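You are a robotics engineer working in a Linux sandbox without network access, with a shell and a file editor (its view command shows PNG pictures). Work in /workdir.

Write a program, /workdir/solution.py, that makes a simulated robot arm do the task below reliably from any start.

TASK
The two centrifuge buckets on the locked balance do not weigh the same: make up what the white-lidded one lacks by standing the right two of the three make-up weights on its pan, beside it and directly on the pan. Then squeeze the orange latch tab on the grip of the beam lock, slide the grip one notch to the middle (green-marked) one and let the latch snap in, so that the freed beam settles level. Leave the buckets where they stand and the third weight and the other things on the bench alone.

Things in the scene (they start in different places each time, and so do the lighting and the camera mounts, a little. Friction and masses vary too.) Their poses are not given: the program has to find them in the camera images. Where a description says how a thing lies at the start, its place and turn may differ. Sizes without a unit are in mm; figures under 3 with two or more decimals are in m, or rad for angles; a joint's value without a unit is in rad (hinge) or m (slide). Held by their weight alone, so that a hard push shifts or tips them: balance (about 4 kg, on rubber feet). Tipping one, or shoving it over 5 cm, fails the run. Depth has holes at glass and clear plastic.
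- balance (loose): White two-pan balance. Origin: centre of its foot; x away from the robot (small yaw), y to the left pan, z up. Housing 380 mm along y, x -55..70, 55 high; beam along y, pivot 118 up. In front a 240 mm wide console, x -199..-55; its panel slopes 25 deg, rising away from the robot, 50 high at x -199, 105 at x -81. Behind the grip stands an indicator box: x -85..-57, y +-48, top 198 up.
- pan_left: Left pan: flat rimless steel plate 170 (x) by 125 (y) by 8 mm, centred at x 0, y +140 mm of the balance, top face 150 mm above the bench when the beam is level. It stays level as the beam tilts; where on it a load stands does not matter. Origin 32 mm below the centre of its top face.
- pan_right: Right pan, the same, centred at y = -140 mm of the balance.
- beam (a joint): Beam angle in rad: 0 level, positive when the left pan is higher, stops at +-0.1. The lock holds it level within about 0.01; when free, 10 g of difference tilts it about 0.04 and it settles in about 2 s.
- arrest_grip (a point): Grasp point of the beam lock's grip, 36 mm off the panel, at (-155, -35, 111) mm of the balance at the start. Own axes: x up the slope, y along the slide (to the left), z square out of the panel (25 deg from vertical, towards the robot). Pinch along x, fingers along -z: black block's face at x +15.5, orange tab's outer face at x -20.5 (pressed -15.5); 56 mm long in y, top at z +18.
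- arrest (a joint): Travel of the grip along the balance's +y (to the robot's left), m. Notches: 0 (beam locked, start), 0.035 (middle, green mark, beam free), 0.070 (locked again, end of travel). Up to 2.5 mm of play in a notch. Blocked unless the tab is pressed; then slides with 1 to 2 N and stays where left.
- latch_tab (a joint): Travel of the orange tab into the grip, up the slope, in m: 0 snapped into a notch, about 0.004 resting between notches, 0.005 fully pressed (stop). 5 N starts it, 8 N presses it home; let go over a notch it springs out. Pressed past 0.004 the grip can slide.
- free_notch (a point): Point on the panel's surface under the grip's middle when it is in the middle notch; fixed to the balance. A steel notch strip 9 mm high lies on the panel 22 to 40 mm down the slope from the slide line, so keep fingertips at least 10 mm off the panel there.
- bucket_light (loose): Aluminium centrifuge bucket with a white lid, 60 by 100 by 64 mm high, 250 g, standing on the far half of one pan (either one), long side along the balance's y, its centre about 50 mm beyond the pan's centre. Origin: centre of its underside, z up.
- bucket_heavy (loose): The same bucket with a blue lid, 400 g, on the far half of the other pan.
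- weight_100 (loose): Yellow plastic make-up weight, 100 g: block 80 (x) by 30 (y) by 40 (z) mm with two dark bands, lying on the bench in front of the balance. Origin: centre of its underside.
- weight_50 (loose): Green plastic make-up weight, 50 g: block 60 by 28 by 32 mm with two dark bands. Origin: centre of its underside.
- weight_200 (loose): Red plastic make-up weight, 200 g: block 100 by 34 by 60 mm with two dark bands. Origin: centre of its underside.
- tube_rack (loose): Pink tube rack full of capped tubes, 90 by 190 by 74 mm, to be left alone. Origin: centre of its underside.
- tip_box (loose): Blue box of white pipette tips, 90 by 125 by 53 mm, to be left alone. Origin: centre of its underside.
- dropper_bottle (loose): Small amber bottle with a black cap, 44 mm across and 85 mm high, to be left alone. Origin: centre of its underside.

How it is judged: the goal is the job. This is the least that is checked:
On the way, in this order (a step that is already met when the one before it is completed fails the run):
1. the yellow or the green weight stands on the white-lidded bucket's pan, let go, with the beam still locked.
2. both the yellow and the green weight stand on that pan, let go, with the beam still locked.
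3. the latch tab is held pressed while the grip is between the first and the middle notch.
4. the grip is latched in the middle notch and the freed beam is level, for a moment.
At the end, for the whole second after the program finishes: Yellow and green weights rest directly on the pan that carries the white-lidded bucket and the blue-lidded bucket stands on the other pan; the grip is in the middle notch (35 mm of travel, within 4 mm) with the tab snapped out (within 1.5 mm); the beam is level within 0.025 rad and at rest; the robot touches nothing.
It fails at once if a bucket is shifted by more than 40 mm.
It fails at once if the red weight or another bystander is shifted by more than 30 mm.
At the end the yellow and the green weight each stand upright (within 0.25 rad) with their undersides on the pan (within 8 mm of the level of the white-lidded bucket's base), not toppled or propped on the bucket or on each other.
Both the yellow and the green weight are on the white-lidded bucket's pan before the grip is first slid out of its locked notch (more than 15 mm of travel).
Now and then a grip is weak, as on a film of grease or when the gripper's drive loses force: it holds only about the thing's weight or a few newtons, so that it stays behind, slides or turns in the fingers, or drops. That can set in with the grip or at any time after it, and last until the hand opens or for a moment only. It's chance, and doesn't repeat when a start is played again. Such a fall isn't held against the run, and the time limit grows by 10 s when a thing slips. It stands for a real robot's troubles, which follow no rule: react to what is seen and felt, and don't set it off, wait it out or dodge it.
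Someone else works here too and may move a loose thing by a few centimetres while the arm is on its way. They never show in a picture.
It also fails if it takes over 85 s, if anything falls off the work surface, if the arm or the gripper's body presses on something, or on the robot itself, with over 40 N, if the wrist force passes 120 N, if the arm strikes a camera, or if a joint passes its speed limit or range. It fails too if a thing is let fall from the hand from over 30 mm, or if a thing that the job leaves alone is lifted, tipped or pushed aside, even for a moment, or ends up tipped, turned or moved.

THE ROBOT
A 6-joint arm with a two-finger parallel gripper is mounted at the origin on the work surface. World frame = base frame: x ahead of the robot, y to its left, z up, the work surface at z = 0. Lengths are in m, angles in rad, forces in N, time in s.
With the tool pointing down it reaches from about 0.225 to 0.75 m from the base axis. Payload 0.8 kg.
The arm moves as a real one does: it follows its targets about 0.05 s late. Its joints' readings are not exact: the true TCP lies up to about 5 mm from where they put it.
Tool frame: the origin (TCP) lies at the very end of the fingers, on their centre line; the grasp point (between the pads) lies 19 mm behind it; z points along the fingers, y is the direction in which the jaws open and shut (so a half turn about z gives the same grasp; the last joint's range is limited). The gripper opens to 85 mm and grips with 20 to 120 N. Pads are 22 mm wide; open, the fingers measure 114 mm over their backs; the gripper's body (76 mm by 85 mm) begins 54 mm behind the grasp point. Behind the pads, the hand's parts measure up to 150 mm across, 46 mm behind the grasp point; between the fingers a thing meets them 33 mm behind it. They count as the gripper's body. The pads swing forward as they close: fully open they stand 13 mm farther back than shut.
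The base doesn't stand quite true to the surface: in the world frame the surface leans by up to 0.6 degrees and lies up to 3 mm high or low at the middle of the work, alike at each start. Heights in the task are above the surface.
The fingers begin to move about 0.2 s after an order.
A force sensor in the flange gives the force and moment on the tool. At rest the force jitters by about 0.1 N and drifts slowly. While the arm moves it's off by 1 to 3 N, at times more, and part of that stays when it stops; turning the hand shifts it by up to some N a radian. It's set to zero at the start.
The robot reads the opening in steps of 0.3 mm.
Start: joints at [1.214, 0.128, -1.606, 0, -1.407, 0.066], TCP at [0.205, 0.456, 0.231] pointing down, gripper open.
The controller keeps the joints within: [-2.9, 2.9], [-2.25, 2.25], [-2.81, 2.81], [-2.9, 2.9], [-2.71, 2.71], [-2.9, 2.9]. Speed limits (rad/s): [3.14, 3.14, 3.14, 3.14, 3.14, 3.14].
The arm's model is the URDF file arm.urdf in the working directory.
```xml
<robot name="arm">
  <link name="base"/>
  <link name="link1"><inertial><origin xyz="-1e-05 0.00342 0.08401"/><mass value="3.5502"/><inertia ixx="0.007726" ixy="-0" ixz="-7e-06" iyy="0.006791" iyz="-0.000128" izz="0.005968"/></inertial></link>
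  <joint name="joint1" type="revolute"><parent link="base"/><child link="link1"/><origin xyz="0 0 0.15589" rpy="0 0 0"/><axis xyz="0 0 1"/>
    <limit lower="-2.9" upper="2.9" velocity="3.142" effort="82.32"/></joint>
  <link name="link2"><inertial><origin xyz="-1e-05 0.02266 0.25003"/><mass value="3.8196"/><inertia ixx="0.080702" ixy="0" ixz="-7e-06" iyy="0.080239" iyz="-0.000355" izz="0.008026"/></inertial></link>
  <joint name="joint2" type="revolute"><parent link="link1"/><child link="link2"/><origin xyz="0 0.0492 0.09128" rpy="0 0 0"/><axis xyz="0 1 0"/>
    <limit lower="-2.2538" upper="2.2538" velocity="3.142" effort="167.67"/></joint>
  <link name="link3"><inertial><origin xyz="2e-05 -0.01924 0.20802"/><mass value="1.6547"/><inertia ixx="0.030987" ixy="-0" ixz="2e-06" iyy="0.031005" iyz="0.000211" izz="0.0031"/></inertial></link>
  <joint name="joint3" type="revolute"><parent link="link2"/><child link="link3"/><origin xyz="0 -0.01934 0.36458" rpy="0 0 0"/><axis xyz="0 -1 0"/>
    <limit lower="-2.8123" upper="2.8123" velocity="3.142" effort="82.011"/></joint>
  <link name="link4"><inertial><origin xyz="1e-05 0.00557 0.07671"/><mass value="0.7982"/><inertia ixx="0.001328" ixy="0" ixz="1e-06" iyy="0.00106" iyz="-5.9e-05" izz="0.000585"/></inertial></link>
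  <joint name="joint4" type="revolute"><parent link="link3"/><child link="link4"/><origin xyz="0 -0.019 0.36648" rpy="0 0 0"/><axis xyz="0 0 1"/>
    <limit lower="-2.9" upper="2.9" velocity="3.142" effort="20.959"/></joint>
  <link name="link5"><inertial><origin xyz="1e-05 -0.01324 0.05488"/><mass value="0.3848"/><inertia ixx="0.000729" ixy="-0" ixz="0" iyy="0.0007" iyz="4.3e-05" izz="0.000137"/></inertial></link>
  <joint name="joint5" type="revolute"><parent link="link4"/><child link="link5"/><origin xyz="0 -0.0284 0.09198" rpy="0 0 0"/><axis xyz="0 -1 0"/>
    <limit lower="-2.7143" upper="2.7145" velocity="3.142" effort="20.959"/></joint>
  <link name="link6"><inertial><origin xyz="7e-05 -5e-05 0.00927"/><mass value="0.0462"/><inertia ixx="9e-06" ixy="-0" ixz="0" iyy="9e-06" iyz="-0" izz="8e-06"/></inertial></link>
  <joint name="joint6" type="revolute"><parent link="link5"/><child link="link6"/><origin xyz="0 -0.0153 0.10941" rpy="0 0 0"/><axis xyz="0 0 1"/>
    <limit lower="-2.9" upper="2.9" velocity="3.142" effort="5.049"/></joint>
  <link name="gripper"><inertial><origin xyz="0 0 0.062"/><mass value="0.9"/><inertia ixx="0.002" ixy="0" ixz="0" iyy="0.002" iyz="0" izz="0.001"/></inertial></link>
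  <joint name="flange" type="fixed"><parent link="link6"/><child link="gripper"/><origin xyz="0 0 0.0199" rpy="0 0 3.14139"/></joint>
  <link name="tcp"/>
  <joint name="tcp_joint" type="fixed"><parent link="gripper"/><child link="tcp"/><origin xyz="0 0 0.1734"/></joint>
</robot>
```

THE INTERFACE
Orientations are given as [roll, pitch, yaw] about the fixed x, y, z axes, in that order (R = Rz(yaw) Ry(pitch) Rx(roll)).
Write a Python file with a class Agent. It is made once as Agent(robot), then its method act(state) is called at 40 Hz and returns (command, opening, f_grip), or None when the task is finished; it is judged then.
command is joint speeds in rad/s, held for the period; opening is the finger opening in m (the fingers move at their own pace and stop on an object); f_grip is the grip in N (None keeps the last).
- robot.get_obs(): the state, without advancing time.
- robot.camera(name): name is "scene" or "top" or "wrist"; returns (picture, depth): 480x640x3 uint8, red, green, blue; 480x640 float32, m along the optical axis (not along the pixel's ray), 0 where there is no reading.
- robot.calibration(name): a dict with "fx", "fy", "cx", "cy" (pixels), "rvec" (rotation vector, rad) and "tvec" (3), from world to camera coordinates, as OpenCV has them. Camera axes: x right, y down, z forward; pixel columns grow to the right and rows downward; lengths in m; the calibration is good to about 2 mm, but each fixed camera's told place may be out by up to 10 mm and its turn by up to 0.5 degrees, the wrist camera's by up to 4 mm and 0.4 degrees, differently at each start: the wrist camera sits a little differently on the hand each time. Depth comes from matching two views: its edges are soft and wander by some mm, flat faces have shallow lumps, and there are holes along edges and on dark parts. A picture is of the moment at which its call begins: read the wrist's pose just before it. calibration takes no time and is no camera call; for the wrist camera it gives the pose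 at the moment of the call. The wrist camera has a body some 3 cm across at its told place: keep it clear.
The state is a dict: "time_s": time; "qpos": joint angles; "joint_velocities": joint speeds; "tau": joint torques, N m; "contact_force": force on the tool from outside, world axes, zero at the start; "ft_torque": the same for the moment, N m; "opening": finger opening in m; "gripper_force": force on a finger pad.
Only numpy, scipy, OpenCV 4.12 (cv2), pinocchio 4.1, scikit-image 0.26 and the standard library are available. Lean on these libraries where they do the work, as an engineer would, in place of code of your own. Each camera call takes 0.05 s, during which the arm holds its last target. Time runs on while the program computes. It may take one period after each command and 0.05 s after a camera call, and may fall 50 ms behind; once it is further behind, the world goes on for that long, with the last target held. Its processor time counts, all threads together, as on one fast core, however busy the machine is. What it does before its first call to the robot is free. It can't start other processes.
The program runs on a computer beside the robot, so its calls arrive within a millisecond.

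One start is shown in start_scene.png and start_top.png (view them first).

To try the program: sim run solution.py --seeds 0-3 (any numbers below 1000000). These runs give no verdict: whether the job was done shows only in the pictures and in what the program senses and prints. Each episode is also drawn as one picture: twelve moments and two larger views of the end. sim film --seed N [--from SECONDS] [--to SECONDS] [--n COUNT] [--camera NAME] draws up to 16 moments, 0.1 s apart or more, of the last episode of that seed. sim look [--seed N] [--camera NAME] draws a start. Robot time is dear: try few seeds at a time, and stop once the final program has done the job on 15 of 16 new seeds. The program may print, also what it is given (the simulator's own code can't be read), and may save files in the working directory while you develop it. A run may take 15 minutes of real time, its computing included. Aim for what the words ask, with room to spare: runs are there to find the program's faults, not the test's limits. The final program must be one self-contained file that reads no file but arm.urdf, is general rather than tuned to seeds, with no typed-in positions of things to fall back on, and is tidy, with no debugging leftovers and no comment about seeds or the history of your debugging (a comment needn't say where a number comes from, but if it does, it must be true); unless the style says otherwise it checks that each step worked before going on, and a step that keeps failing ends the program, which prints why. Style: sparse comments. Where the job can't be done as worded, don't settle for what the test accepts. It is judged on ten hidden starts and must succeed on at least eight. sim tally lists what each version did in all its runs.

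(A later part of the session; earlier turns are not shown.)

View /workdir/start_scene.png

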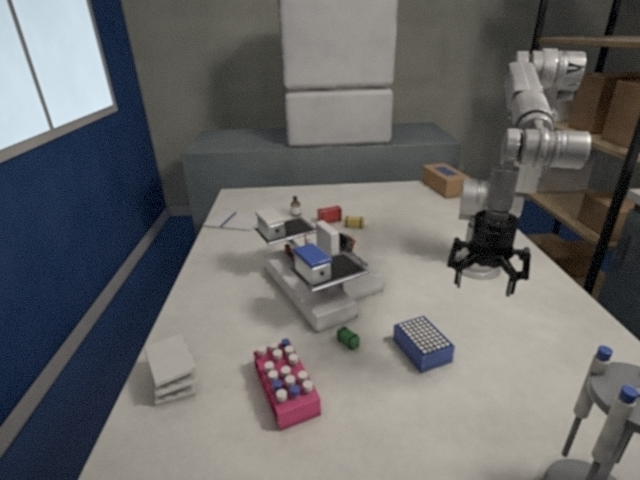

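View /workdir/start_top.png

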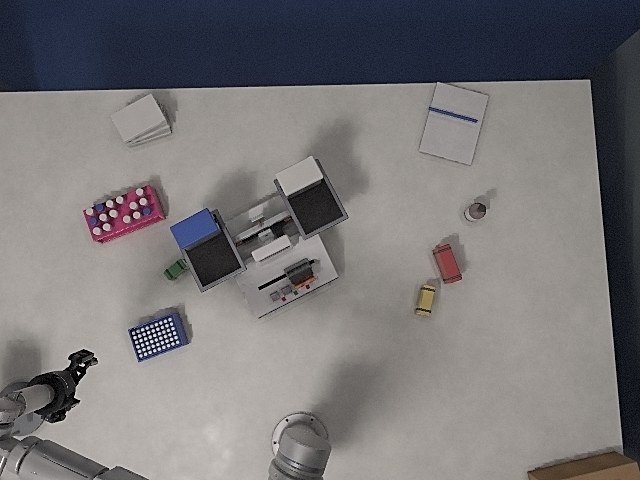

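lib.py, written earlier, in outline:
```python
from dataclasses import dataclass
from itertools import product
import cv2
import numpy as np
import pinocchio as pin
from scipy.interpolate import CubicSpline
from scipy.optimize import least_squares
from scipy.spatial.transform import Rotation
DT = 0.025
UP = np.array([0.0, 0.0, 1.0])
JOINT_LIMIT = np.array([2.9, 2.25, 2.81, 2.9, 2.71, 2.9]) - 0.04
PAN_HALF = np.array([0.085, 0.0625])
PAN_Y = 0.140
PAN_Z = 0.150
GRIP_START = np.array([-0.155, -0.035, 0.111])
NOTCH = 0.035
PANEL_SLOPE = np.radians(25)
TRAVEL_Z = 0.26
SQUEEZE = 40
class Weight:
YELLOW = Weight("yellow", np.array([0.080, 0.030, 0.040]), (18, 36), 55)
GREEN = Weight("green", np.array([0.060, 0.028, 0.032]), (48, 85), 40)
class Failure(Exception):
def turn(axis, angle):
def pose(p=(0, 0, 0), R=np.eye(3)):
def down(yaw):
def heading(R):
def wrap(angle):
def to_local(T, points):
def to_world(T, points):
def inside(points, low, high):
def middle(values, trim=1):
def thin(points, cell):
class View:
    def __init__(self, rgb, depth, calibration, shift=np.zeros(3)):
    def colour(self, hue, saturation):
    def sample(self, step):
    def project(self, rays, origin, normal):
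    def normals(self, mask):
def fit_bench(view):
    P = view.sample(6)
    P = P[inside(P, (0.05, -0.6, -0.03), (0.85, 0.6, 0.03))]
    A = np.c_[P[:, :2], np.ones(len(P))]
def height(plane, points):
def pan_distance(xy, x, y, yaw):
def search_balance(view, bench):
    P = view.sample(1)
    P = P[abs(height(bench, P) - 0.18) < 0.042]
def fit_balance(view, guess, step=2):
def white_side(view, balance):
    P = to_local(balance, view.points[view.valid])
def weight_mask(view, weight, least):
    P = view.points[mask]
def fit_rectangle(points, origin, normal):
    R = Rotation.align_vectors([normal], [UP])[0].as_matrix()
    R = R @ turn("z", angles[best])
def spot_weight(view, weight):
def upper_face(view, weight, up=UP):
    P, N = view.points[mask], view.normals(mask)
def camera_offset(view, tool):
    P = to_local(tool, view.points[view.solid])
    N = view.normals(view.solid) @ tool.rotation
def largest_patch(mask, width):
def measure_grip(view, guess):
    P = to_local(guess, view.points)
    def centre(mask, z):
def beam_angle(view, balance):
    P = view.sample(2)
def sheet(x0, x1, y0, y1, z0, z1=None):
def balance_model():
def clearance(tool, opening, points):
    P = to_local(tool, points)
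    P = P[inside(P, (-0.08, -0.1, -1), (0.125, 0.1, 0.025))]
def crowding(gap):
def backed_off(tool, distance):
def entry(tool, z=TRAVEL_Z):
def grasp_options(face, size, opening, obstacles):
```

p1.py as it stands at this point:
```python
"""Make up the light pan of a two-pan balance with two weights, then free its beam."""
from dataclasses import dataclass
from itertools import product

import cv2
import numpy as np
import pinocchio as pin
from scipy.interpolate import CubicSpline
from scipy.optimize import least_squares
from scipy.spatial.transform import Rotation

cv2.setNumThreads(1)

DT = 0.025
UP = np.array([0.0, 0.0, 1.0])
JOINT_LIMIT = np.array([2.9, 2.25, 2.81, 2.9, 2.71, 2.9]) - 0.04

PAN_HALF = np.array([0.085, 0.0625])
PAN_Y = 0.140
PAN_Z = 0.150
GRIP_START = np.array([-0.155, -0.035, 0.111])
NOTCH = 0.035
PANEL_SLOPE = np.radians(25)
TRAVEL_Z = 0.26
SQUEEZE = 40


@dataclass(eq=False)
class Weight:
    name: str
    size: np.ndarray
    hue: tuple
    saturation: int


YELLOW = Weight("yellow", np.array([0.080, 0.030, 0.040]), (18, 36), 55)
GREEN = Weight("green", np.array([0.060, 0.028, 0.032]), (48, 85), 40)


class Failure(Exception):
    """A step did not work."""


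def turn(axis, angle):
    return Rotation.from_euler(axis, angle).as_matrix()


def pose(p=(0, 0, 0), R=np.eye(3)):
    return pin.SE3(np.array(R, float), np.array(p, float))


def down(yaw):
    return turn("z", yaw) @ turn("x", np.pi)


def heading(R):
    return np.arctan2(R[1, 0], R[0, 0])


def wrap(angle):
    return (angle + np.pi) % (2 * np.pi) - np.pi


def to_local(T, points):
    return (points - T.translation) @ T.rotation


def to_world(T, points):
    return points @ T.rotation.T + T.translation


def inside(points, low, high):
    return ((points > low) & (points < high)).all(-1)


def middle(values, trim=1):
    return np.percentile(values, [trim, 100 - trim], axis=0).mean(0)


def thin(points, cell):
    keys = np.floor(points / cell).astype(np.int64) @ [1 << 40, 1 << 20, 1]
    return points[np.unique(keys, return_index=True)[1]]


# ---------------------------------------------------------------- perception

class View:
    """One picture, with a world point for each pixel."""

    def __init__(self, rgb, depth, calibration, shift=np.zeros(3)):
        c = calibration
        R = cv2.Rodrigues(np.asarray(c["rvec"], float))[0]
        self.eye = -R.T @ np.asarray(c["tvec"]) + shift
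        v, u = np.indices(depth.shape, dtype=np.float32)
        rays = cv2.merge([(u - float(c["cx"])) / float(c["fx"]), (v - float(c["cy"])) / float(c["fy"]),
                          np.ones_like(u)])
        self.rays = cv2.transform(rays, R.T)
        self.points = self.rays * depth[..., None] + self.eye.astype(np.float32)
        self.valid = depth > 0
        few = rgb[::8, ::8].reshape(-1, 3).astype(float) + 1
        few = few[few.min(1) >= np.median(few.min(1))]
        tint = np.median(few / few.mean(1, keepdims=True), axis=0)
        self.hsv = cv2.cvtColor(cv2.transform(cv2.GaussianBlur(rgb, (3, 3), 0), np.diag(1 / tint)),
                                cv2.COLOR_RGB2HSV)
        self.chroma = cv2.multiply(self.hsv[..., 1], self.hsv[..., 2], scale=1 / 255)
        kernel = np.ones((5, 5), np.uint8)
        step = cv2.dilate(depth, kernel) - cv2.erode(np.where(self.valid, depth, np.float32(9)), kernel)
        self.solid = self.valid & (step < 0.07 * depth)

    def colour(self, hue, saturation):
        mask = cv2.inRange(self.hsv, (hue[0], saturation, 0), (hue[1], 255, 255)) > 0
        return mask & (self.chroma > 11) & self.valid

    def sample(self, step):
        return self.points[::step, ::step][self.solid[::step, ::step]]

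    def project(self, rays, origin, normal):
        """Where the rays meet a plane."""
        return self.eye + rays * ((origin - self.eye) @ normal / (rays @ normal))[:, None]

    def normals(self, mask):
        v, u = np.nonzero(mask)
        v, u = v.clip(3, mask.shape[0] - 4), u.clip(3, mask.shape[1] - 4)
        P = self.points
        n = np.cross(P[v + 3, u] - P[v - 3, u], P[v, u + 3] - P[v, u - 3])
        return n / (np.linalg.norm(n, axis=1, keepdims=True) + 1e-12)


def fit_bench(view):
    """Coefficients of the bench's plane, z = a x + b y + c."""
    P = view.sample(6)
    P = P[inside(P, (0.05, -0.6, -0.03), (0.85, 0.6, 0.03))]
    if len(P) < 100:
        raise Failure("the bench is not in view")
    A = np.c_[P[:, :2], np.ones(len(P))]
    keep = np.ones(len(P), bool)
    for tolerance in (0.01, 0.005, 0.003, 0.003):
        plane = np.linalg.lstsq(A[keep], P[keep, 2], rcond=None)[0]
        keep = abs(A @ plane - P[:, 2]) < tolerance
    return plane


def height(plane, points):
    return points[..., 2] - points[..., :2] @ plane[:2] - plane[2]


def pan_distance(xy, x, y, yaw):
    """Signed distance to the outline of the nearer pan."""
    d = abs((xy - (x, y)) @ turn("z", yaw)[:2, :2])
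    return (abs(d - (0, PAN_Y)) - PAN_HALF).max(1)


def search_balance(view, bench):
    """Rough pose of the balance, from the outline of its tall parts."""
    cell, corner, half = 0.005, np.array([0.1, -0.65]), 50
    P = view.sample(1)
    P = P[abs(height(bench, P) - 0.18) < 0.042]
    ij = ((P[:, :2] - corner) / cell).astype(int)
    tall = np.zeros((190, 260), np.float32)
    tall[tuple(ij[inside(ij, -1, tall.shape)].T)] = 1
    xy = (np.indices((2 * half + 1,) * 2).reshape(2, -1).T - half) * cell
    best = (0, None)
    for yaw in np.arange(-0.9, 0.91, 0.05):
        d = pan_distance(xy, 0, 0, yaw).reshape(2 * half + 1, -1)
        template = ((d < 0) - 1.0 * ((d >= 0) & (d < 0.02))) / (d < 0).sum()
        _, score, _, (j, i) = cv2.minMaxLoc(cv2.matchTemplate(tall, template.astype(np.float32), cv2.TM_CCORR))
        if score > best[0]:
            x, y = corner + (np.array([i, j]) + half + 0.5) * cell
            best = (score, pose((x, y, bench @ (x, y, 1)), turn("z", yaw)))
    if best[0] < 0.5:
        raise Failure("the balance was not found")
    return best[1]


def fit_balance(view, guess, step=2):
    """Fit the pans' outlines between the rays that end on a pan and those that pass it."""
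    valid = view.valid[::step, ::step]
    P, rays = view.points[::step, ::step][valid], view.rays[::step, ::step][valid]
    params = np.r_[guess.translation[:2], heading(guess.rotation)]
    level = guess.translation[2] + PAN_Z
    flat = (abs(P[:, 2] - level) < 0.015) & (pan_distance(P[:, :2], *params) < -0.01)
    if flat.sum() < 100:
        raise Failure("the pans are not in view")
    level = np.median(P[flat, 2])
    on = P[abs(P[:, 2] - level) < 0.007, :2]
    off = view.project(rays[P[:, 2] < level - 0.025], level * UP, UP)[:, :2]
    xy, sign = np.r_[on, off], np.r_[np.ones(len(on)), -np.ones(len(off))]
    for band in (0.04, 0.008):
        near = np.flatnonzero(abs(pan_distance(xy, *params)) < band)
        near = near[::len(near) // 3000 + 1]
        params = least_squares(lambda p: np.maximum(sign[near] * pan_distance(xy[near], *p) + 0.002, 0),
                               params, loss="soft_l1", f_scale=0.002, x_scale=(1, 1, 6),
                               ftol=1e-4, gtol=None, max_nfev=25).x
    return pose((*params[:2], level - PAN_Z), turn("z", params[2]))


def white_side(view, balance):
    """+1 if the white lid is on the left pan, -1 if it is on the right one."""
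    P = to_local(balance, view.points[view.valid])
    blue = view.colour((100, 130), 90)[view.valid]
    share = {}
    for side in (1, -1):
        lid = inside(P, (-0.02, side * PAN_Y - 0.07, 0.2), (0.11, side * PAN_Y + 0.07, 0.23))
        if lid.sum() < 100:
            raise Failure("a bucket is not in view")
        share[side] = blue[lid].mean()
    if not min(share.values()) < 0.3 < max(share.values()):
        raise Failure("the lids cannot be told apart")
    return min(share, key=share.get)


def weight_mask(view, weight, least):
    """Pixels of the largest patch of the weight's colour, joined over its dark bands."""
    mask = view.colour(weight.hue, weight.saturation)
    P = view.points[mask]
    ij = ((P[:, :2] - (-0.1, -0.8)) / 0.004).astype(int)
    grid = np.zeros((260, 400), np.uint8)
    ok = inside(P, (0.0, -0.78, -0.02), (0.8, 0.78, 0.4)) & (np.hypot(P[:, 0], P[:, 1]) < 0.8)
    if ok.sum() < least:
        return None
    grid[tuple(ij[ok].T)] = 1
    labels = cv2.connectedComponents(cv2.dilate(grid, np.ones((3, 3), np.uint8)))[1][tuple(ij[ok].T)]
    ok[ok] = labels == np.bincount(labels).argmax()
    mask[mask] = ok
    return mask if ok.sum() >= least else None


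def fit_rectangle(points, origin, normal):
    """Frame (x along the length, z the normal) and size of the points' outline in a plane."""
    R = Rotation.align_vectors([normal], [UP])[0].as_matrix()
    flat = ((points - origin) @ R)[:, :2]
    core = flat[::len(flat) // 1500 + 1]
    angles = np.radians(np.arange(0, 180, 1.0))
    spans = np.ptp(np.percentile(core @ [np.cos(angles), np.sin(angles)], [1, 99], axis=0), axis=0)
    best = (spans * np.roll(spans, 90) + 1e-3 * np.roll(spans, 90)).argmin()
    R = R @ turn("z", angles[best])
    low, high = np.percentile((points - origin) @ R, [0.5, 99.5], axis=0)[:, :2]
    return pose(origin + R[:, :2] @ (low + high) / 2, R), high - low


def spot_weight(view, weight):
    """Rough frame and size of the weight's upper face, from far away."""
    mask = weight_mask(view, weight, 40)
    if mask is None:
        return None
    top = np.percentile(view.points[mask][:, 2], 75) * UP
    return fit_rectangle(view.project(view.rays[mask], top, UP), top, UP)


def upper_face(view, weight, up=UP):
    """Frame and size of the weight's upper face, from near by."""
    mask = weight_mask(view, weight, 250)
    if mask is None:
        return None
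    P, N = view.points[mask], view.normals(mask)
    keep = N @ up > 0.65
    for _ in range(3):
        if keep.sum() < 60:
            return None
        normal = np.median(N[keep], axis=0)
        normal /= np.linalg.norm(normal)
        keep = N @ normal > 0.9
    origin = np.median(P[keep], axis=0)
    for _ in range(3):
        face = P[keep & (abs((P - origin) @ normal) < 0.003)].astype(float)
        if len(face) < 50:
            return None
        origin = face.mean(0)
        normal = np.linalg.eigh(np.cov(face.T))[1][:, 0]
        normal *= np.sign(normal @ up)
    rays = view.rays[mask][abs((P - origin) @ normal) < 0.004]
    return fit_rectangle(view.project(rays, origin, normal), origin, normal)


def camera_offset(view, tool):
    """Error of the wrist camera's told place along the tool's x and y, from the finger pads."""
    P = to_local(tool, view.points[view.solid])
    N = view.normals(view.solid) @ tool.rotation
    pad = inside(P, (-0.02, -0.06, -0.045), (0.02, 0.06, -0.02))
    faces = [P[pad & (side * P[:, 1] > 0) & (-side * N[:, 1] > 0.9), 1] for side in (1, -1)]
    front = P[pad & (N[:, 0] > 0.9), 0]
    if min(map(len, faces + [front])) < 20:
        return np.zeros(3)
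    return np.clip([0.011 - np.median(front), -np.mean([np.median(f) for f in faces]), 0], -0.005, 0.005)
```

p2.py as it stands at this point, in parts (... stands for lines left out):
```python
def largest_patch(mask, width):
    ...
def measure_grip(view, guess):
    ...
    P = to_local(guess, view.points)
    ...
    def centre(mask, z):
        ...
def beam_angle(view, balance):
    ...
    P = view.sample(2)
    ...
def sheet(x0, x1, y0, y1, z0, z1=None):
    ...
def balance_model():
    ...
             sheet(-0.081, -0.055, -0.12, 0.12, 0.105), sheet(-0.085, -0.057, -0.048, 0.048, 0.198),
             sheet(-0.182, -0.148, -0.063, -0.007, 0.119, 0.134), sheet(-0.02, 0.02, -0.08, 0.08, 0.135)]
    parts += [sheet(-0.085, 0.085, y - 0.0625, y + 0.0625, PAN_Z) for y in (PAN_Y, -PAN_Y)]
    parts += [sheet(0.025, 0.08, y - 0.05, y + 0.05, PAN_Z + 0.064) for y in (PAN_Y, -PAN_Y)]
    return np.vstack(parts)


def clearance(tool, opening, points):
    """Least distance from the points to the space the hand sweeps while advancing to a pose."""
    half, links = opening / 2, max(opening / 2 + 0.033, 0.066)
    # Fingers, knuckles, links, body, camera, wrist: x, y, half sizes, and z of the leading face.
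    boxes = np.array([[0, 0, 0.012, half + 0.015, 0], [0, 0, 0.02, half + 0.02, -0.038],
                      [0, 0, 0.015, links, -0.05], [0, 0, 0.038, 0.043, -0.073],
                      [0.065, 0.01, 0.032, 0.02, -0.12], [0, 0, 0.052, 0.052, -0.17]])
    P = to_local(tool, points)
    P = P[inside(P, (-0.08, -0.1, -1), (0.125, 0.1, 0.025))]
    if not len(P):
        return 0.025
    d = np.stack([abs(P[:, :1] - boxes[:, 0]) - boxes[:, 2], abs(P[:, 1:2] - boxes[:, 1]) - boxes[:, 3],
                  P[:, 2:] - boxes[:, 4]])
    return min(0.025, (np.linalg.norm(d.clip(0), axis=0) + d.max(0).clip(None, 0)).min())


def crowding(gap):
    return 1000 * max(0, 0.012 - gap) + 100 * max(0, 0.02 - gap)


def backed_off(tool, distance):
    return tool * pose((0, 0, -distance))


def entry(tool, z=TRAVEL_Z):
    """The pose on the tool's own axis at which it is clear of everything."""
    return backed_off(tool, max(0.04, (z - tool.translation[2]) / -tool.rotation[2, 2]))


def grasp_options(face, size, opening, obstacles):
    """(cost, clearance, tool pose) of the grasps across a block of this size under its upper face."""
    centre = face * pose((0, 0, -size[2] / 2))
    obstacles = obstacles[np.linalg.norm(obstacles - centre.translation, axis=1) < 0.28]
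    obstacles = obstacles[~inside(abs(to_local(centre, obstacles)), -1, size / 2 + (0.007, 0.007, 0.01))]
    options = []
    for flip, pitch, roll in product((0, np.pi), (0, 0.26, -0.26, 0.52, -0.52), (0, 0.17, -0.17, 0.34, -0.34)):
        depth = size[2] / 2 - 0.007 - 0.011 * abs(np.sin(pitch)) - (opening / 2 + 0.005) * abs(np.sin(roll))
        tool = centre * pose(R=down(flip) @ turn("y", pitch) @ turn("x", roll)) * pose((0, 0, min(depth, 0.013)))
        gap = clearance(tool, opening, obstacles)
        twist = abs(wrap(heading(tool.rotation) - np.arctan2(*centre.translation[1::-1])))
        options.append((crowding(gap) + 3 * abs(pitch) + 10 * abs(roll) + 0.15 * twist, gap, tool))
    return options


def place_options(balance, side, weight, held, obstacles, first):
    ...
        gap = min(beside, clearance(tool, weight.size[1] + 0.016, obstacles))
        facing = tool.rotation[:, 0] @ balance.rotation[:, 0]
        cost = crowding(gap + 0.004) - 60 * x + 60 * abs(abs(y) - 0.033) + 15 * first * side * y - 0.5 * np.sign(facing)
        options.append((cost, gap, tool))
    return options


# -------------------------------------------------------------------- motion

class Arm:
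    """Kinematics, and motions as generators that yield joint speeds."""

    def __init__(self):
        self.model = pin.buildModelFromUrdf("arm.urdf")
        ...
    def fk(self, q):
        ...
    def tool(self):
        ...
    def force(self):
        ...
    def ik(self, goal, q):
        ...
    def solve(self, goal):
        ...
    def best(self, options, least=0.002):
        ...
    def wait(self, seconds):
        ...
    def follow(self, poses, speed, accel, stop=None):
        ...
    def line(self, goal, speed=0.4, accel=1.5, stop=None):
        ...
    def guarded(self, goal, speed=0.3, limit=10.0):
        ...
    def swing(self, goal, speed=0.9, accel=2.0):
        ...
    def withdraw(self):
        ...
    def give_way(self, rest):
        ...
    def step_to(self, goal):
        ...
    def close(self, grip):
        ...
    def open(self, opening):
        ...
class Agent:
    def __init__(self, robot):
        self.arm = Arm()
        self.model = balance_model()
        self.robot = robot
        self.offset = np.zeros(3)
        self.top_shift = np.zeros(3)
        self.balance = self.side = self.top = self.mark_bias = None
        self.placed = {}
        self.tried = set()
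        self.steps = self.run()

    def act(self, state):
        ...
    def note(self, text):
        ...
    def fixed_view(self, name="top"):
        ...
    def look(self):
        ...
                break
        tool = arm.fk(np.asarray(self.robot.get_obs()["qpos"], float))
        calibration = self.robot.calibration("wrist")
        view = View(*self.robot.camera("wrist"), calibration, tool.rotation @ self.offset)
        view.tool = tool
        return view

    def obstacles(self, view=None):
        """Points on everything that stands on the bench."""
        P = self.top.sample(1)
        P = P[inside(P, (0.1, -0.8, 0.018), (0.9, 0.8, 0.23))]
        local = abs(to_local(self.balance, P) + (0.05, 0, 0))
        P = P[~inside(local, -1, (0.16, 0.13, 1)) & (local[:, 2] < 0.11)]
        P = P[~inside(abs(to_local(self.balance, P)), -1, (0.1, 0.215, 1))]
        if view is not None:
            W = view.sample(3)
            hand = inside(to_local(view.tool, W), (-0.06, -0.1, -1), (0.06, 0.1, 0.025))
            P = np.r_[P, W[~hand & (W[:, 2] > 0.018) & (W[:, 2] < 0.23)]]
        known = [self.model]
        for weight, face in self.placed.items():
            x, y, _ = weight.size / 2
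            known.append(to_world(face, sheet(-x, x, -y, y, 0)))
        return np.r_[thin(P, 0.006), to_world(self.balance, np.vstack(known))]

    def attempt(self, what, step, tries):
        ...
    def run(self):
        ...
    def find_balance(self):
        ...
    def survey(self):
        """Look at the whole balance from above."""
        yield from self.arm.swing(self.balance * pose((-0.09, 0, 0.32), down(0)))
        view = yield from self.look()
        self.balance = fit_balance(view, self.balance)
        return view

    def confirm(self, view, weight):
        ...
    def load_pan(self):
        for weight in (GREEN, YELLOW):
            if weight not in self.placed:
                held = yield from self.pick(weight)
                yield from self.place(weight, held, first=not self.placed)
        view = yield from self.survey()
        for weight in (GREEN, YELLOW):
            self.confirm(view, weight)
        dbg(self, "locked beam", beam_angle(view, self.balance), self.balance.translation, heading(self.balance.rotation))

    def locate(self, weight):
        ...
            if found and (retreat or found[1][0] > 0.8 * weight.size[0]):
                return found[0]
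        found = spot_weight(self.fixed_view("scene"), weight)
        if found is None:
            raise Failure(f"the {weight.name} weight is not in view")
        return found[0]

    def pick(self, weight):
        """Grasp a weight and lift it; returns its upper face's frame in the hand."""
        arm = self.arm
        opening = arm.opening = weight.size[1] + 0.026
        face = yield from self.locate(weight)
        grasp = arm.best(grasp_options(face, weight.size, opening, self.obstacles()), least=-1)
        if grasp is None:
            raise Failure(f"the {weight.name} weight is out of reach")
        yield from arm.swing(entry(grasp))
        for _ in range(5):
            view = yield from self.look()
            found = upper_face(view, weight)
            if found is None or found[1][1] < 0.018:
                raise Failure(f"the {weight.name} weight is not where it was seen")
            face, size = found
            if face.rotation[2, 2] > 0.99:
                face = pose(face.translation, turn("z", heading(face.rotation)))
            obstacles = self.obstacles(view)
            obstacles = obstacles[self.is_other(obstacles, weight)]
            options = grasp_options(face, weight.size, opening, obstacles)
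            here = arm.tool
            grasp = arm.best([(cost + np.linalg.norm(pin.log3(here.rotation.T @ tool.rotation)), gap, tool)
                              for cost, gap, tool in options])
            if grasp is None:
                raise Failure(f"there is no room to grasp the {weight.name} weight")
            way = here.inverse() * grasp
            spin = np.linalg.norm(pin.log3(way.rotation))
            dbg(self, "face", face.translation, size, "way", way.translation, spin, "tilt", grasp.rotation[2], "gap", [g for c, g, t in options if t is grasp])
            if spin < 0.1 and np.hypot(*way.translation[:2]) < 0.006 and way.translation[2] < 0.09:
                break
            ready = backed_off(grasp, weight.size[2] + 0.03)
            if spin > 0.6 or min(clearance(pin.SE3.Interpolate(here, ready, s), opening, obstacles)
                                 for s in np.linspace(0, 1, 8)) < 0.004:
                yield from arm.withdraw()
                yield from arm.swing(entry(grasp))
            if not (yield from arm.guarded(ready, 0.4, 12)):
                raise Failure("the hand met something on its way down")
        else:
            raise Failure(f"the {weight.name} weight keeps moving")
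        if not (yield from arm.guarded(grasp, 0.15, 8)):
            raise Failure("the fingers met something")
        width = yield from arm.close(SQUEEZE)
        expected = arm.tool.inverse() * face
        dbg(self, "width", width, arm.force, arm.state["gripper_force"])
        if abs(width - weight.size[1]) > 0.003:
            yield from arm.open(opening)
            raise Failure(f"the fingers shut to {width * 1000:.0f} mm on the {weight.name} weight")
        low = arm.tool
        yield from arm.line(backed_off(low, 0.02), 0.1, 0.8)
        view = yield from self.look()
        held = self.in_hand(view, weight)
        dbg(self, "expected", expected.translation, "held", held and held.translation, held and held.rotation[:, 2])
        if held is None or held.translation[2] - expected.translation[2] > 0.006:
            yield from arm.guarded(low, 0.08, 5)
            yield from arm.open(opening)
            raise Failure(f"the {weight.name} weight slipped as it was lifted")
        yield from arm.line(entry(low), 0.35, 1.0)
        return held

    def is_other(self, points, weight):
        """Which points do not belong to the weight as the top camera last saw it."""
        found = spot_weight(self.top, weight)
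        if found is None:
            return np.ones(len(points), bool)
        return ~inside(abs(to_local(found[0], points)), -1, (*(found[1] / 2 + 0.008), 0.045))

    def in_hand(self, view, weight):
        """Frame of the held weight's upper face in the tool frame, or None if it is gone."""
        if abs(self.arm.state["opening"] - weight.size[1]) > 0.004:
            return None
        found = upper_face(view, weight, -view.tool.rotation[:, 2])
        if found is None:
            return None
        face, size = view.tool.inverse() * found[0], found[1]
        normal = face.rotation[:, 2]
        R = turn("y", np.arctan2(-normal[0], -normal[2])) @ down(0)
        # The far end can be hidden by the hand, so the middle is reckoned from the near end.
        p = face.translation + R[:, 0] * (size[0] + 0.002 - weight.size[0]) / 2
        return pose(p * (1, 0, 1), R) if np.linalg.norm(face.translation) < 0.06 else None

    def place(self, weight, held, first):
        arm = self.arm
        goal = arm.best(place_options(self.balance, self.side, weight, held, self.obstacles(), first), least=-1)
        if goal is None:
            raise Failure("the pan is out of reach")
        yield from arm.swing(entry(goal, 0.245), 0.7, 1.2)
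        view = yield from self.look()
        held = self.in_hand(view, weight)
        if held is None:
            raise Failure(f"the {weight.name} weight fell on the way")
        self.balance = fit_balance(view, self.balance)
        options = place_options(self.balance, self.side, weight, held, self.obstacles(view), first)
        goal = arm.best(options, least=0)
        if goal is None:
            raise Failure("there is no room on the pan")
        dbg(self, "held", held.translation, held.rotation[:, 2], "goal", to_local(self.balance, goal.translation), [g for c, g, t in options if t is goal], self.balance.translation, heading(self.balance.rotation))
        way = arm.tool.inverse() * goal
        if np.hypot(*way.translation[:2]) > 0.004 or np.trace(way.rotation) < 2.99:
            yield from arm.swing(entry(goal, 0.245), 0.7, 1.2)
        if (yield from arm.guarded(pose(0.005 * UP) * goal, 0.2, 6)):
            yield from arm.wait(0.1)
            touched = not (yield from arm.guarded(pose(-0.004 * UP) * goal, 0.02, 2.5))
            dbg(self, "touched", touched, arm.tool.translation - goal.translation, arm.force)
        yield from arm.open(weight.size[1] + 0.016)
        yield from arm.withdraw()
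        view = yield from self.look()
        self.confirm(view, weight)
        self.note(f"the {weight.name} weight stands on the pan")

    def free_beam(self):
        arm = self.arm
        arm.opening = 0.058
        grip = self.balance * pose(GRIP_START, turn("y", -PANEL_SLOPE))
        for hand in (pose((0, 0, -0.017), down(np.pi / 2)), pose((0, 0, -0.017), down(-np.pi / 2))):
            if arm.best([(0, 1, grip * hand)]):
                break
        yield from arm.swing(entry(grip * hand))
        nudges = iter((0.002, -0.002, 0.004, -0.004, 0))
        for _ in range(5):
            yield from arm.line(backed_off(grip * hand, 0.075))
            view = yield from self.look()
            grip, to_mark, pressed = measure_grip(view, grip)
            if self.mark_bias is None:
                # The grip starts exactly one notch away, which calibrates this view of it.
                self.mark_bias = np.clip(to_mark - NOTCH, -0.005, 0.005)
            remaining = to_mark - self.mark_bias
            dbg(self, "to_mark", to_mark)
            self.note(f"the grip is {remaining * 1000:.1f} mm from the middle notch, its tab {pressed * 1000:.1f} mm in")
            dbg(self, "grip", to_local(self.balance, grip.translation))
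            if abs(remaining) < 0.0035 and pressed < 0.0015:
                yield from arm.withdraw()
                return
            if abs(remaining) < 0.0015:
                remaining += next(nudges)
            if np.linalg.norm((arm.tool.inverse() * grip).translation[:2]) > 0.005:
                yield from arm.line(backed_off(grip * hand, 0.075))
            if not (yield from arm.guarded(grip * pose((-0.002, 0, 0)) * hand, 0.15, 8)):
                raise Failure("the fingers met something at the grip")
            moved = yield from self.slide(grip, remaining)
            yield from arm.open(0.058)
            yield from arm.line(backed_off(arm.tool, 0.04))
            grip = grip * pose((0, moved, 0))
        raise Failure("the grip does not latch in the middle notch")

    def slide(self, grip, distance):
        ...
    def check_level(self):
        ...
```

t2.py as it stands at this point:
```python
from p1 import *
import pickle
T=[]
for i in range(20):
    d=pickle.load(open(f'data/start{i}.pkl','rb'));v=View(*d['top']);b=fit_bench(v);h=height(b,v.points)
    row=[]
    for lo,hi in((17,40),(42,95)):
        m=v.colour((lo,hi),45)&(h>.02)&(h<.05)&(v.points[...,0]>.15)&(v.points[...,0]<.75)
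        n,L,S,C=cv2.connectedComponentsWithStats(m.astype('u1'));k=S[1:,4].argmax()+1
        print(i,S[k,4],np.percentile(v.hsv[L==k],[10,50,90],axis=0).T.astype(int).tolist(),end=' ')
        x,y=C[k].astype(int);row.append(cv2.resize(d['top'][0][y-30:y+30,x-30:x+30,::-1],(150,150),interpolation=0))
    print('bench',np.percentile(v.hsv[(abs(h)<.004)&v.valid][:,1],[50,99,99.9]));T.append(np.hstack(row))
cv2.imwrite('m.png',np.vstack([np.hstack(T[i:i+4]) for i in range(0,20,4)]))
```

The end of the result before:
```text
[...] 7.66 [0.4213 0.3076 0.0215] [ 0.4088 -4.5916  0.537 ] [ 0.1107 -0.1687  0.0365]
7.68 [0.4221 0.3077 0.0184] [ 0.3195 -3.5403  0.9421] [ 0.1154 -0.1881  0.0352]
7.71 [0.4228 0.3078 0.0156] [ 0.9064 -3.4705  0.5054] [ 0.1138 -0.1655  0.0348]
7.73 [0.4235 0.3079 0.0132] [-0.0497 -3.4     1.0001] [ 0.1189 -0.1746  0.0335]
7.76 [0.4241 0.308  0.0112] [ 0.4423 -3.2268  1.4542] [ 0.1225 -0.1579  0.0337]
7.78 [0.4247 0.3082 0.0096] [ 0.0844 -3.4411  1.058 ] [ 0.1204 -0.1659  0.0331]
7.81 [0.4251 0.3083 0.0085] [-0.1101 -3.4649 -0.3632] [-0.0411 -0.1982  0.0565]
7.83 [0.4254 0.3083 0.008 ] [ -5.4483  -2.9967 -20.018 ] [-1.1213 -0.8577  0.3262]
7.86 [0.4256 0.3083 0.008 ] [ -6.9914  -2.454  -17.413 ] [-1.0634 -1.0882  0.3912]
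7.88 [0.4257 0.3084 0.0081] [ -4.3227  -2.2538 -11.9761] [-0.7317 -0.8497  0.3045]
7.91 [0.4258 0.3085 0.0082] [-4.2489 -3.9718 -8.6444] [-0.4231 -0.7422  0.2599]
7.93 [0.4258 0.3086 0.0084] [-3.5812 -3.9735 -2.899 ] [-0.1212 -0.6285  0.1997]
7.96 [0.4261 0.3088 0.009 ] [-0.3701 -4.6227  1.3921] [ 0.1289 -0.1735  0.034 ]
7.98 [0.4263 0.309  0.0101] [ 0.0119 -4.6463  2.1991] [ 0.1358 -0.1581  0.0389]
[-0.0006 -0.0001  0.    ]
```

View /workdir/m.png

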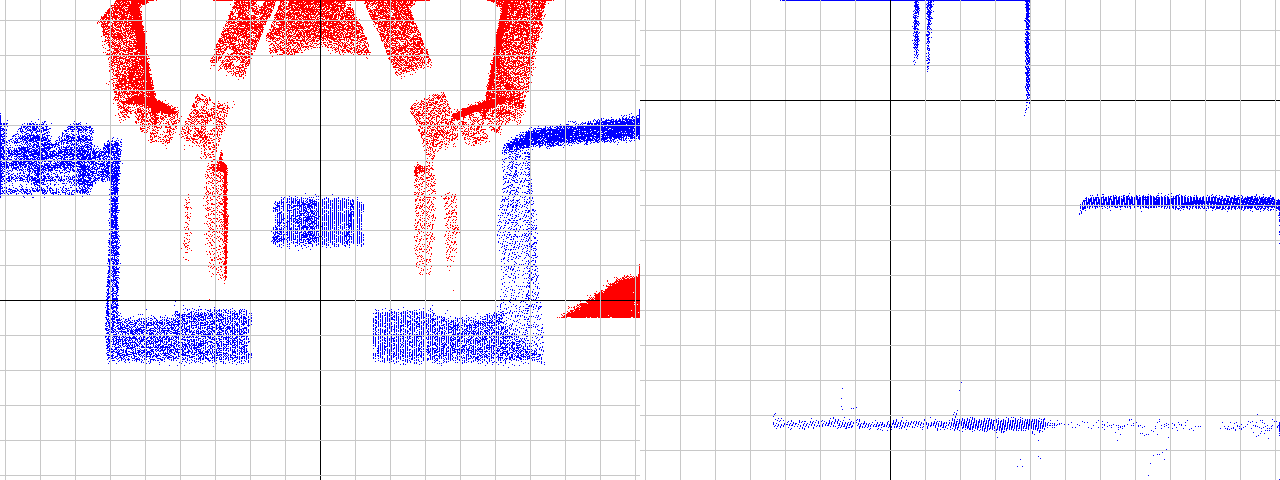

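```bash
cd /workdir; python3 - <<'E'
s=open('p1.py').read()
s=s.replace('''def thin(points, cell):
    keys = np.floor(points / cell).astype(np.int64) @ [1 << 40, 1 << 20, 1]
    return points[np.unique(keys, return_index=True)[1]]
''','''def thin(points, cell, least=1):
    """One point for each cell that holds enough of them."""
    keys = np.floor(points / cell).astype(np.int64) @ [1 << 40, 1 << 20, 1]
    _, index, count = np.unique(keys, return_index=True, return_counts=True)
    return points[index[count >= least]]
''')
s=s.replace("self.solid = self.valid & (step < 0.07 * depth)","self.solid = self.valid & (step < 0.07 * depth) & (abs(depth - cv2.medianBlur(depth, 5)) < 0.008 * depth)")
s=s.replace('''    rays = view.rays[mask][abs((P - origin) @ normal) < 0.004]
    return fit_rectangle(view.project(rays, origin, normal), origin, normal)
''','''    # Only the connected part of the plane counts: the bucket mirrors the weight's colour.
    flat = view.valid & (abs(view.points @ normal.astype(np.float32) - origin @ normal) < 0.004)
    labels = cv2.connectedComponents(cv2.dilate(flat.astype(np.uint8), np.ones((3, 3), np.uint8)))[1]
    mask &= flat
    mask &= labels == np.bincount(labels[mask]).argmax()
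    return fit_rectangle(view.project(view.rays[mask], origin, normal), origin, normal)
''')
open('p1.py','w').write(s)
s=open('p2.py').read()
a=s.index("def clearance");b=s.index("def backed_off")
s=s[:a]+'''def clearance(tool, opening, points):
    """Least distance from the points to the space the hand sweeps while advancing to a pose."""
    half = opening / 2
    # Fingers, knuckles, lower and upper links, body, camera, wrist: middle and half size in x and y, leading z.
    boxes = np.array([[0, 0, 0.012, half + 0.015, 0], [0, 0, 0.02, half + 0.018, -0.038],
                      [0, 0, 0.016, half + 0.034, -0.044], [0, 0, 0.016, 0.068, -0.07],
                      [0, 0, 0.038, 0.043, -0.073], [0.065, 0.01, 0.032, 0.02, -0.12], [0, 0, 0.052, 0.052, -0.17]])
    P = to_local(tool, points)
    P = P[inside(P, (-0.075, -0.095, -1), (0.12, 0.095, 0.02))]
    d = np.stack([abs(P[:, :1] - boxes[:, 0]) - boxes[:, 2], abs(P[:, 1:2] - boxes[:, 1]) - boxes[:, 3],
                  P[:, 2:] - boxes[:, 4]])
    return (np.linalg.norm(d.clip(0), axis=0) + d.max(0).clip(None, 0)).min(initial=0.02)


'''+s[b:]
a=s.index("def grasp_options");b=s.index("# -------------------------------------------------------------------- motion")
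s=s[:a]+'''def cheapest(arm, options, gap_of):
    """Of the (cost, tool pose) options within reach, the best for cost and clearance, and its clearance."""
    best = (np.inf, None, None)
    for cost, tool in sorted(options, key=lambda option: option[0]):
        if cost >= best[0]:
            break
        gap = gap_of(tool)
        cost += 700 * max(0, 0.009 - gap) + 200 * max(0, 0.016 - gap)
        if cost < best[0] and arm.reaches(tool):
            best = (cost, tool, gap)
    if best[1] is None:
        raise Failure("it is out of reach")
    return best[1:]


def plan_grasp(arm, face, size, obstacles, prefer):
    """Grasp across the block under this face, tilted, shifted or shallow where room is short."""
    opening = size[1] + JAW_MARGIN
    centre = face * pose((0, 0, -size[2] / 2))
    obstacles = obstacles[np.linalg.norm(obstacles - centre.translation, axis=1) < 0.28]
    obstacles = obstacles[~inside(abs(to_local(centre, obstacles)), -1, size / 2 + (0.007, 0.007, 0.01))]
    options = []
    for flip, pitch, roll in product((0, np.pi), (0, 0.26, -0.26, 0.52, -0.52), (0, 0.15, -0.15, 0.3, -0.3)):
        R = down(flip) @ turn("y", pitch) @ turn("x", roll)
        cost = 3 * abs(pitch) + 12 * abs(roll) + 0.3 * np.linalg.norm(pin.log3(prefer.T @ centre.rotation @ R))
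        deepest = size[2] / 2 - 0.007 - 0.011 * abs(np.sin(pitch)) - (opening / 2 + 0.005) * abs(np.sin(roll))
        for shift, lift in product((0, 0.008, -0.008), (0, 0.006, 0.011)):
            depth = min(deepest, 0.013) - lift
            if depth > 0.012 - size[2] / 2 or not lift:
                options.append((cost + 100 * abs(shift) + 200 * lift,
                                centre * pose(R[:, 2] * depth + (shift, 0, 0), R)))
    return cheapest(arm, options, lambda tool: clearance(tool, opening, obstacles))


def plan_place(arm, pan, side, size, held, obstacles, first):
    """Hand pose that stands the held block lengthwise on the pan's free half."""
    obstacles = obstacles[(to_local(pan, obstacles)[:, 2] > 0.015)
                          & (np.linalg.norm(obstacles - pan.translation, axis=1) < 0.25)]
    options = []
    for x, y, flip in product((-0.035, -0.045, -0.055), (-0.033, 0.033) if first else np.arange(-6, 7) * 0.0066,
                              (0, np.pi)):
        tool = pan * pose((x, y, size[2]), turn("z", flip)) * held.inverse()
        facing = np.sign(tool.rotation[:, 0] @ pan.rotation[:, 0])
        options.append((-120 * x + 80 * abs(abs(y) - 0.033) + 25 * first * side * y - 0.7 * facing, tool))

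    def gap(tool):
        beside = (abs(to_local(tool * held, obstacles)[:, :2]) - size[:2] / 2).max(1).min(initial=1)
        return min(beside + 0.003, clearance(tool, size[1] + RELEASE_MARGIN, obstacles))

    return cheapest(arm, options, gap)


'''+s[b:]
a=s.index("    def best(");b=s.index("    def wait(")
s=s[:a]+'''    def reaches(self, tool):
        q = self.solve(entry(tool))
        q = q if q is None else self.ik(tool, q)
        return q is not None and abs(q[5]) < 2.75

'''+s[b:]
s=s.replace("if arm.best([(0, 1, grip * hand)]):","if arm.reaches(grip * hand):")
a=s.index("    def obstacles(");b=s.index("        known = [self.model]")
s=s[:a]+'''    def obstacles(self, view=None, but=None):
        """Points on everything that stands on the bench, but for one weight."""
        P = self.top.sample(1)
        P = P[inside(P, (0.1, -0.8, 0.018), (0.9, 0.8, 0.11))]
        local = to_local(self.balance, P)
        P = P[~inside(local, (-0.21, -0.13, -1), (0, 0.13, 1)) & ~inside(local, (-0.065, -0.2, -1), (0.08, 0.2, 1))]
        for weight in [*self.placed, but] if but else self.placed:
            found = spot_weight(self.top, weight)
            if found is not None:
                P = P[~inside(abs(to_local(found[0], P)), -1, (*(found[1] / 2 + 0.008), 0.045))]
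        P = thin(P, 0.006)
        if view is not None:
            W = view.sample(2)
            W = W[(W[:, 2] > 0.018) & (W[:, 2] < 0.23)]
            W = W[~inside(to_local(view.tool, W), (-0.06, -0.1, -1), (0.06, 0.1, 0.025))]
            P = np.r_[P, thin(W, 0.006, 3)]
'''+s[b:]
s=s.replace("np.r_[thin(P, 0.006), to_world(","np.r_[P, to_world(")
a=s.index("    def pick(");b=s.index("    def in_hand(")
s=s[:a]+'''    def pick(self, weight):
        """Grasp a weight and lift it clear."""
        arm = self.arm
        opening = arm.opening = weight.size[1] + JAW_MARGIN
        face = yield from self.locate(weight)
        grasp, _ = plan_grasp(arm, face, weight.size, self.obstacles(but=weight),
                              down(np.arctan2(*face.translation[1::-1])))
        yield from arm.swing(entry(grasp))
        for _ in range(5):
            view = yield from self.look()
            found = upper_face(view, weight)
            if found is None or found[1][1] < 0.018:
                raise Failure(f"the {weight.name} weight is not where it was seen")
            face, size = found
            if face.rotation[2, 2] > 0.99:
                face = pose(face.translation, turn("z", heading(face.rotation)))
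            obstacles, here = self.obstacles(view, but=weight), arm.tool
            grasp, gap = plan_grasp(arm, face, weight.size, obstacles, here.rotation)
            way = here.inverse() * grasp
            spin = np.linalg.norm(pin.log3(way.rotation))
            dbg(self, "face", face.translation, size, "way", way.translation, spin, "tilt", grasp.rotation[2], "gap", gap, (face.inverse()*grasp).translation)
            if gap < (0.002 if way.translation[2] < 0.1 else -0.004):
                raise Failure(f"there is no room to grasp the {weight.name} weight")
            ready = backed_off(grasp, weight.size[2] + 0.03)
            if spin > 0.6 or min(clearance(pin.SE3.Interpolate(here, ready, s), opening, obstacles)
                                 for s in np.linspace(0, 1, 8)) < min(gap, 0.006) - 0.001:
                yield from arm.withdraw()
                yield from arm.swing(entry(grasp))
            aligned = spin < 0.3 and np.hypot(*way.translation[:2]) < 0.012 and way.translation[2] < 0.1
            if aligned and spin < 0.04 and np.hypot(*way.translation[:2]) < 0.003:
                break
            if not (yield from arm.guarded(ready, 0.4, 12)):
                raise Failure("the hand met something on its way down")
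            if aligned:
                break
        else:
            raise Failure(f"the {weight.name} weight keeps moving")
        if not (yield from arm.guarded(grasp, 0.15 if gap > 0.008 else 0.06, 7)):
            raise Failure("the fingers met something")
        width = yield from arm.close(SQUEEZE)
        low = arm.tool
        expected = low.inverse() * face
        dbg(self, "width", width, arm.force, arm.state["gripper_force"])
        if abs(width - weight.size[1]) > 0.003:
            yield from arm.open(opening)
            raise Failure(f"the fingers shut to {width * 1000:.0f} mm on the {weight.name} weight")
        yield from arm.line(backed_off(low, 0.02), 0.1, 0.8)
        view = yield from self.look()
        held = self.in_hand(view, weight)
        dbg(self, "expected", expected.translation, "held", held and held.translation, held and held.rotation[:, 2])
        if held is None or held.translation[2] - expected.translation[2] > 0.006:
            yield from arm.guarded(low, 0.08, 5)
            yield from arm.open(opening)
            raise Failure(f"the {weight.name} weight slipped as it was lifted")
        self.held = held
        yield from arm.line(entry(low), 0.35, 1.0)

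'''+s[b:]
a=s.index("    def place(");b=s.index("        if (yield from arm.guarded(pose(0.005")
s=s[:a]+'''    def place(self, weight):
        arm = self.arm

        def plan(view=None):
            pan = self.balance * pose((0, self.side * PAN_Y, PAN_Z))
            return plan_place(arm, pan, self.side, weight.size, self.held, self.obstacles(view), not self.placed)

        yield from arm.swing(entry(plan()[0], 0.245), 0.7, 1.2)
        view = yield from self.look()
        if arm.state["opening"] < weight.size[1] - 0.006:
            self.held = None
            raise Failure(f"the {weight.name} weight fell on the way")
        self.held = self.in_hand(view, weight) or self.held
        self.balance = fit_balance(view, self.balance)
        goal, gap = plan(view)
        dbg(self, "held", self.held.translation, self.held.rotation[:, 2], "goal", to_local(self.balance, goal.translation), gap, self.balance.translation, heading(self.balance.rotation))
        if gap < -0.002:
            raise Failure("there is no room on the pan")
        way = arm.tool.inverse() * goal
        if np.hypot(*way.translation[:2]) > 0.004 or np.trace(way.rotation) < 2.99:
            yield from arm.swing(entry(goal, 0.245), 0.7, 1.2)
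'''+s[b:]
s=s.replace("""        yield from arm.open(weight.size[1] + 0.016)
""","""        yield from arm.open(weight.size[1] + RELEASE_MARGIN)
        self.held = None
""")
s=s.replace("""                held = yield from self.pick(weight)
                yield from self.place(weight, held, first=not self.placed)
""","""                if self.held is None:
                    yield from self.pick(weight)
                yield from self.place(weight)
""")
s=s.replace("self.top = self.mark_bias = None","self.top = self.held = self.mark_bias = None")
s=s.replace("pose((-0.09, 0, 0.32), down(0))","pose((-0.08, 0, 0.33), down(0))")
open('p2.py','w').write(s)
s=open('p1.py').read()
s=s.replace("SQUEEZE = 40\n","SQUEEZE = 40\nJAW_MARGIN = 0.02\nRELEASE_MARGIN = 0.013\n")
open('p1.py','w').write(s)
E
cat p1.py p2.py > lib.py; cat > t6.py <<'E'
from lib import *
import pickle,time
np.set_printoptions(precision=3,suppress=True,linewidth=200)
for i in range(20):
    d=pickle.load(open(f'data/start{i}.pkl','rb'));a=Agent(None)
    v=a.top=View(*d['top']);b=fit_bench(v);a.balance=fit_balance(v,search_balance(v,b),1)
    for w in(GREEN,YELLOW):
        T,sz=spot_weight(v,w);t=time.process_time()
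        g,gap=plan_grasp(a.arm,T,w.size,a.obstacles(but=w),down(np.arctan2(*T.translation[1::-1])))
        print(i,g.rotation[2],(T.inverse()*g).translation,round(gap,4),round(time.process_time()-t,2),end='  |  ')
    print()
E
OMP_NUM_THREADS=1 python3 t6.py
```

```text
0 [ 0.  0. -1.] [ 0.     0.    -0.025] 0.02 0.04  |  0 [ 0.  0. -1.] [ 0.     0.    -0.033] 0.02 0.03  |  
1 [ 0.  0. -1.] [ 0.     0.    -0.025] 0.02 0.04  |  1 [ 0.257  0.144 -0.956] [-0.001  0.001 -0.015] 0.0114 0.15  |  
2 [ 0.  0. -1.] [ 0.008 -0.    -0.025] 0.0153 0.03  |  2 [ 0.497  0.    -0.868] [ 0.004  0.    -0.027] 0.0096 0.04  |  
3 [ 0.  0. -1.] [ 0.     0.    -0.025] 0.0155 0.03  |  3 [ 0.  0. -1.] [ 0.     0.    -0.033] 0.02 0.03  |  
4 [ 0.497  0.    -0.868] [-0.009  0.    -0.014] 0.0106 0.06  |  4 [ 0.497 -0.13  -0.858] [-0.001 -0.    -0.023] 0.0121 0.04  |  
5 [ 0.  0. -1.] [ 0.     0.    -0.025] 0.02 0.03  |  5 [ 0.  0. -1.] [ 0.     0.    -0.033] 0.02 0.03  |  
6 [ 0.  0. -1.] [ 0.     0.    -0.025] 0.02 0.03  |  6 [ 0.  0. -1.] [ 0.     0.    -0.033] 0.02 0.03  |  
7 [ 0.  0. -1.] [ 0.     0.    -0.025] 0.02 0.03  |  7 [ 0.497  0.    -0.868] [ 0.002 -0.    -0.017] 0.0099 0.05  |  
8 [ 0.  0. -1.] [ 0.     0.    -0.025] 0.02 0.03  |  8 [ 0.  0. -1.] [ 0.     0.    -0.033] 0.02 0.03  |  
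9 [ 0.  0. -1.] [ 0.     0.    -0.025] 0.02 0.03  |  9 [ 0.  0. -1.] [ 0.     0.    -0.033] 0.0152 0.03  |  
10 [ 0.  0. -1.] [ 0.     0.    -0.025] 0.02 0.04  |  10 [ 0.  0. -1.] [ 0.     0.    -0.033] 0.02 0.04  |  
11 [ 0.  0. -1.] [ 0.     0.    -0.025] 0.02 0.03  |  11 [ 0.  0. -1.] [-0.008  0.    -0.033] 0.0155 0.03  |  
12 [ 0.  0. -1.] [ 0.     0.    -0.025] 0.02 0.03  |  12 [ 0.  0. -1.] [ 0.     0.    -0.033] 0.02 0.03  |  
13 [ 0.  0. -1.] [ 0.     0.    -0.025] 0.02 0.03  |  13 [ 0.  0. -1.] [ 0.     0.    -0.033] 0.02 0.03  |  
14 [ 0.  0. -1.] [ 0.     0.    -0.025] 0.02 0.03  |  14 [ 0.497  0.13  -0.858] [ 0.001 -0.    -0.023] 0.0116 0.05  |  
15 [ 0.    -0.149 -0.989] [-0.    -0.    -0.015] 0.0136 0.05  |  15 [ 0.  0. -1.] [ 0.     0.    -0.033] 0.0172 0.03  |  
16 [ 0.  0. -1.] [ 0.     0.    -0.025] 0.02 0.03  |  16 [ 0.  0. -1.] [ 0.     0.    -0.033] 0.02 0.03  |  
17 [ 0.257  0.    -0.966] [-0.002  0.    -0.022] 0.0119 0.03  |  17 [ 0.  0. -1.] [ 0.     0.    -0.033] 0.0152 0.03  |  
18 [ 0.  0. -1.] [ 0.     0.    -0.025] 0.02 0.03  |  18 [-0.497  0.    -0.868] [-0.004  0.    -0.027] 0.0125 0.03  |  
19 [ 0.  0. -1.] [ 0.     0.    -0.025] 0.02 0.03  |  19 [ 0.  0. -1.] [ 0.     0.    -0.033] 0.02 0.03  |
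```

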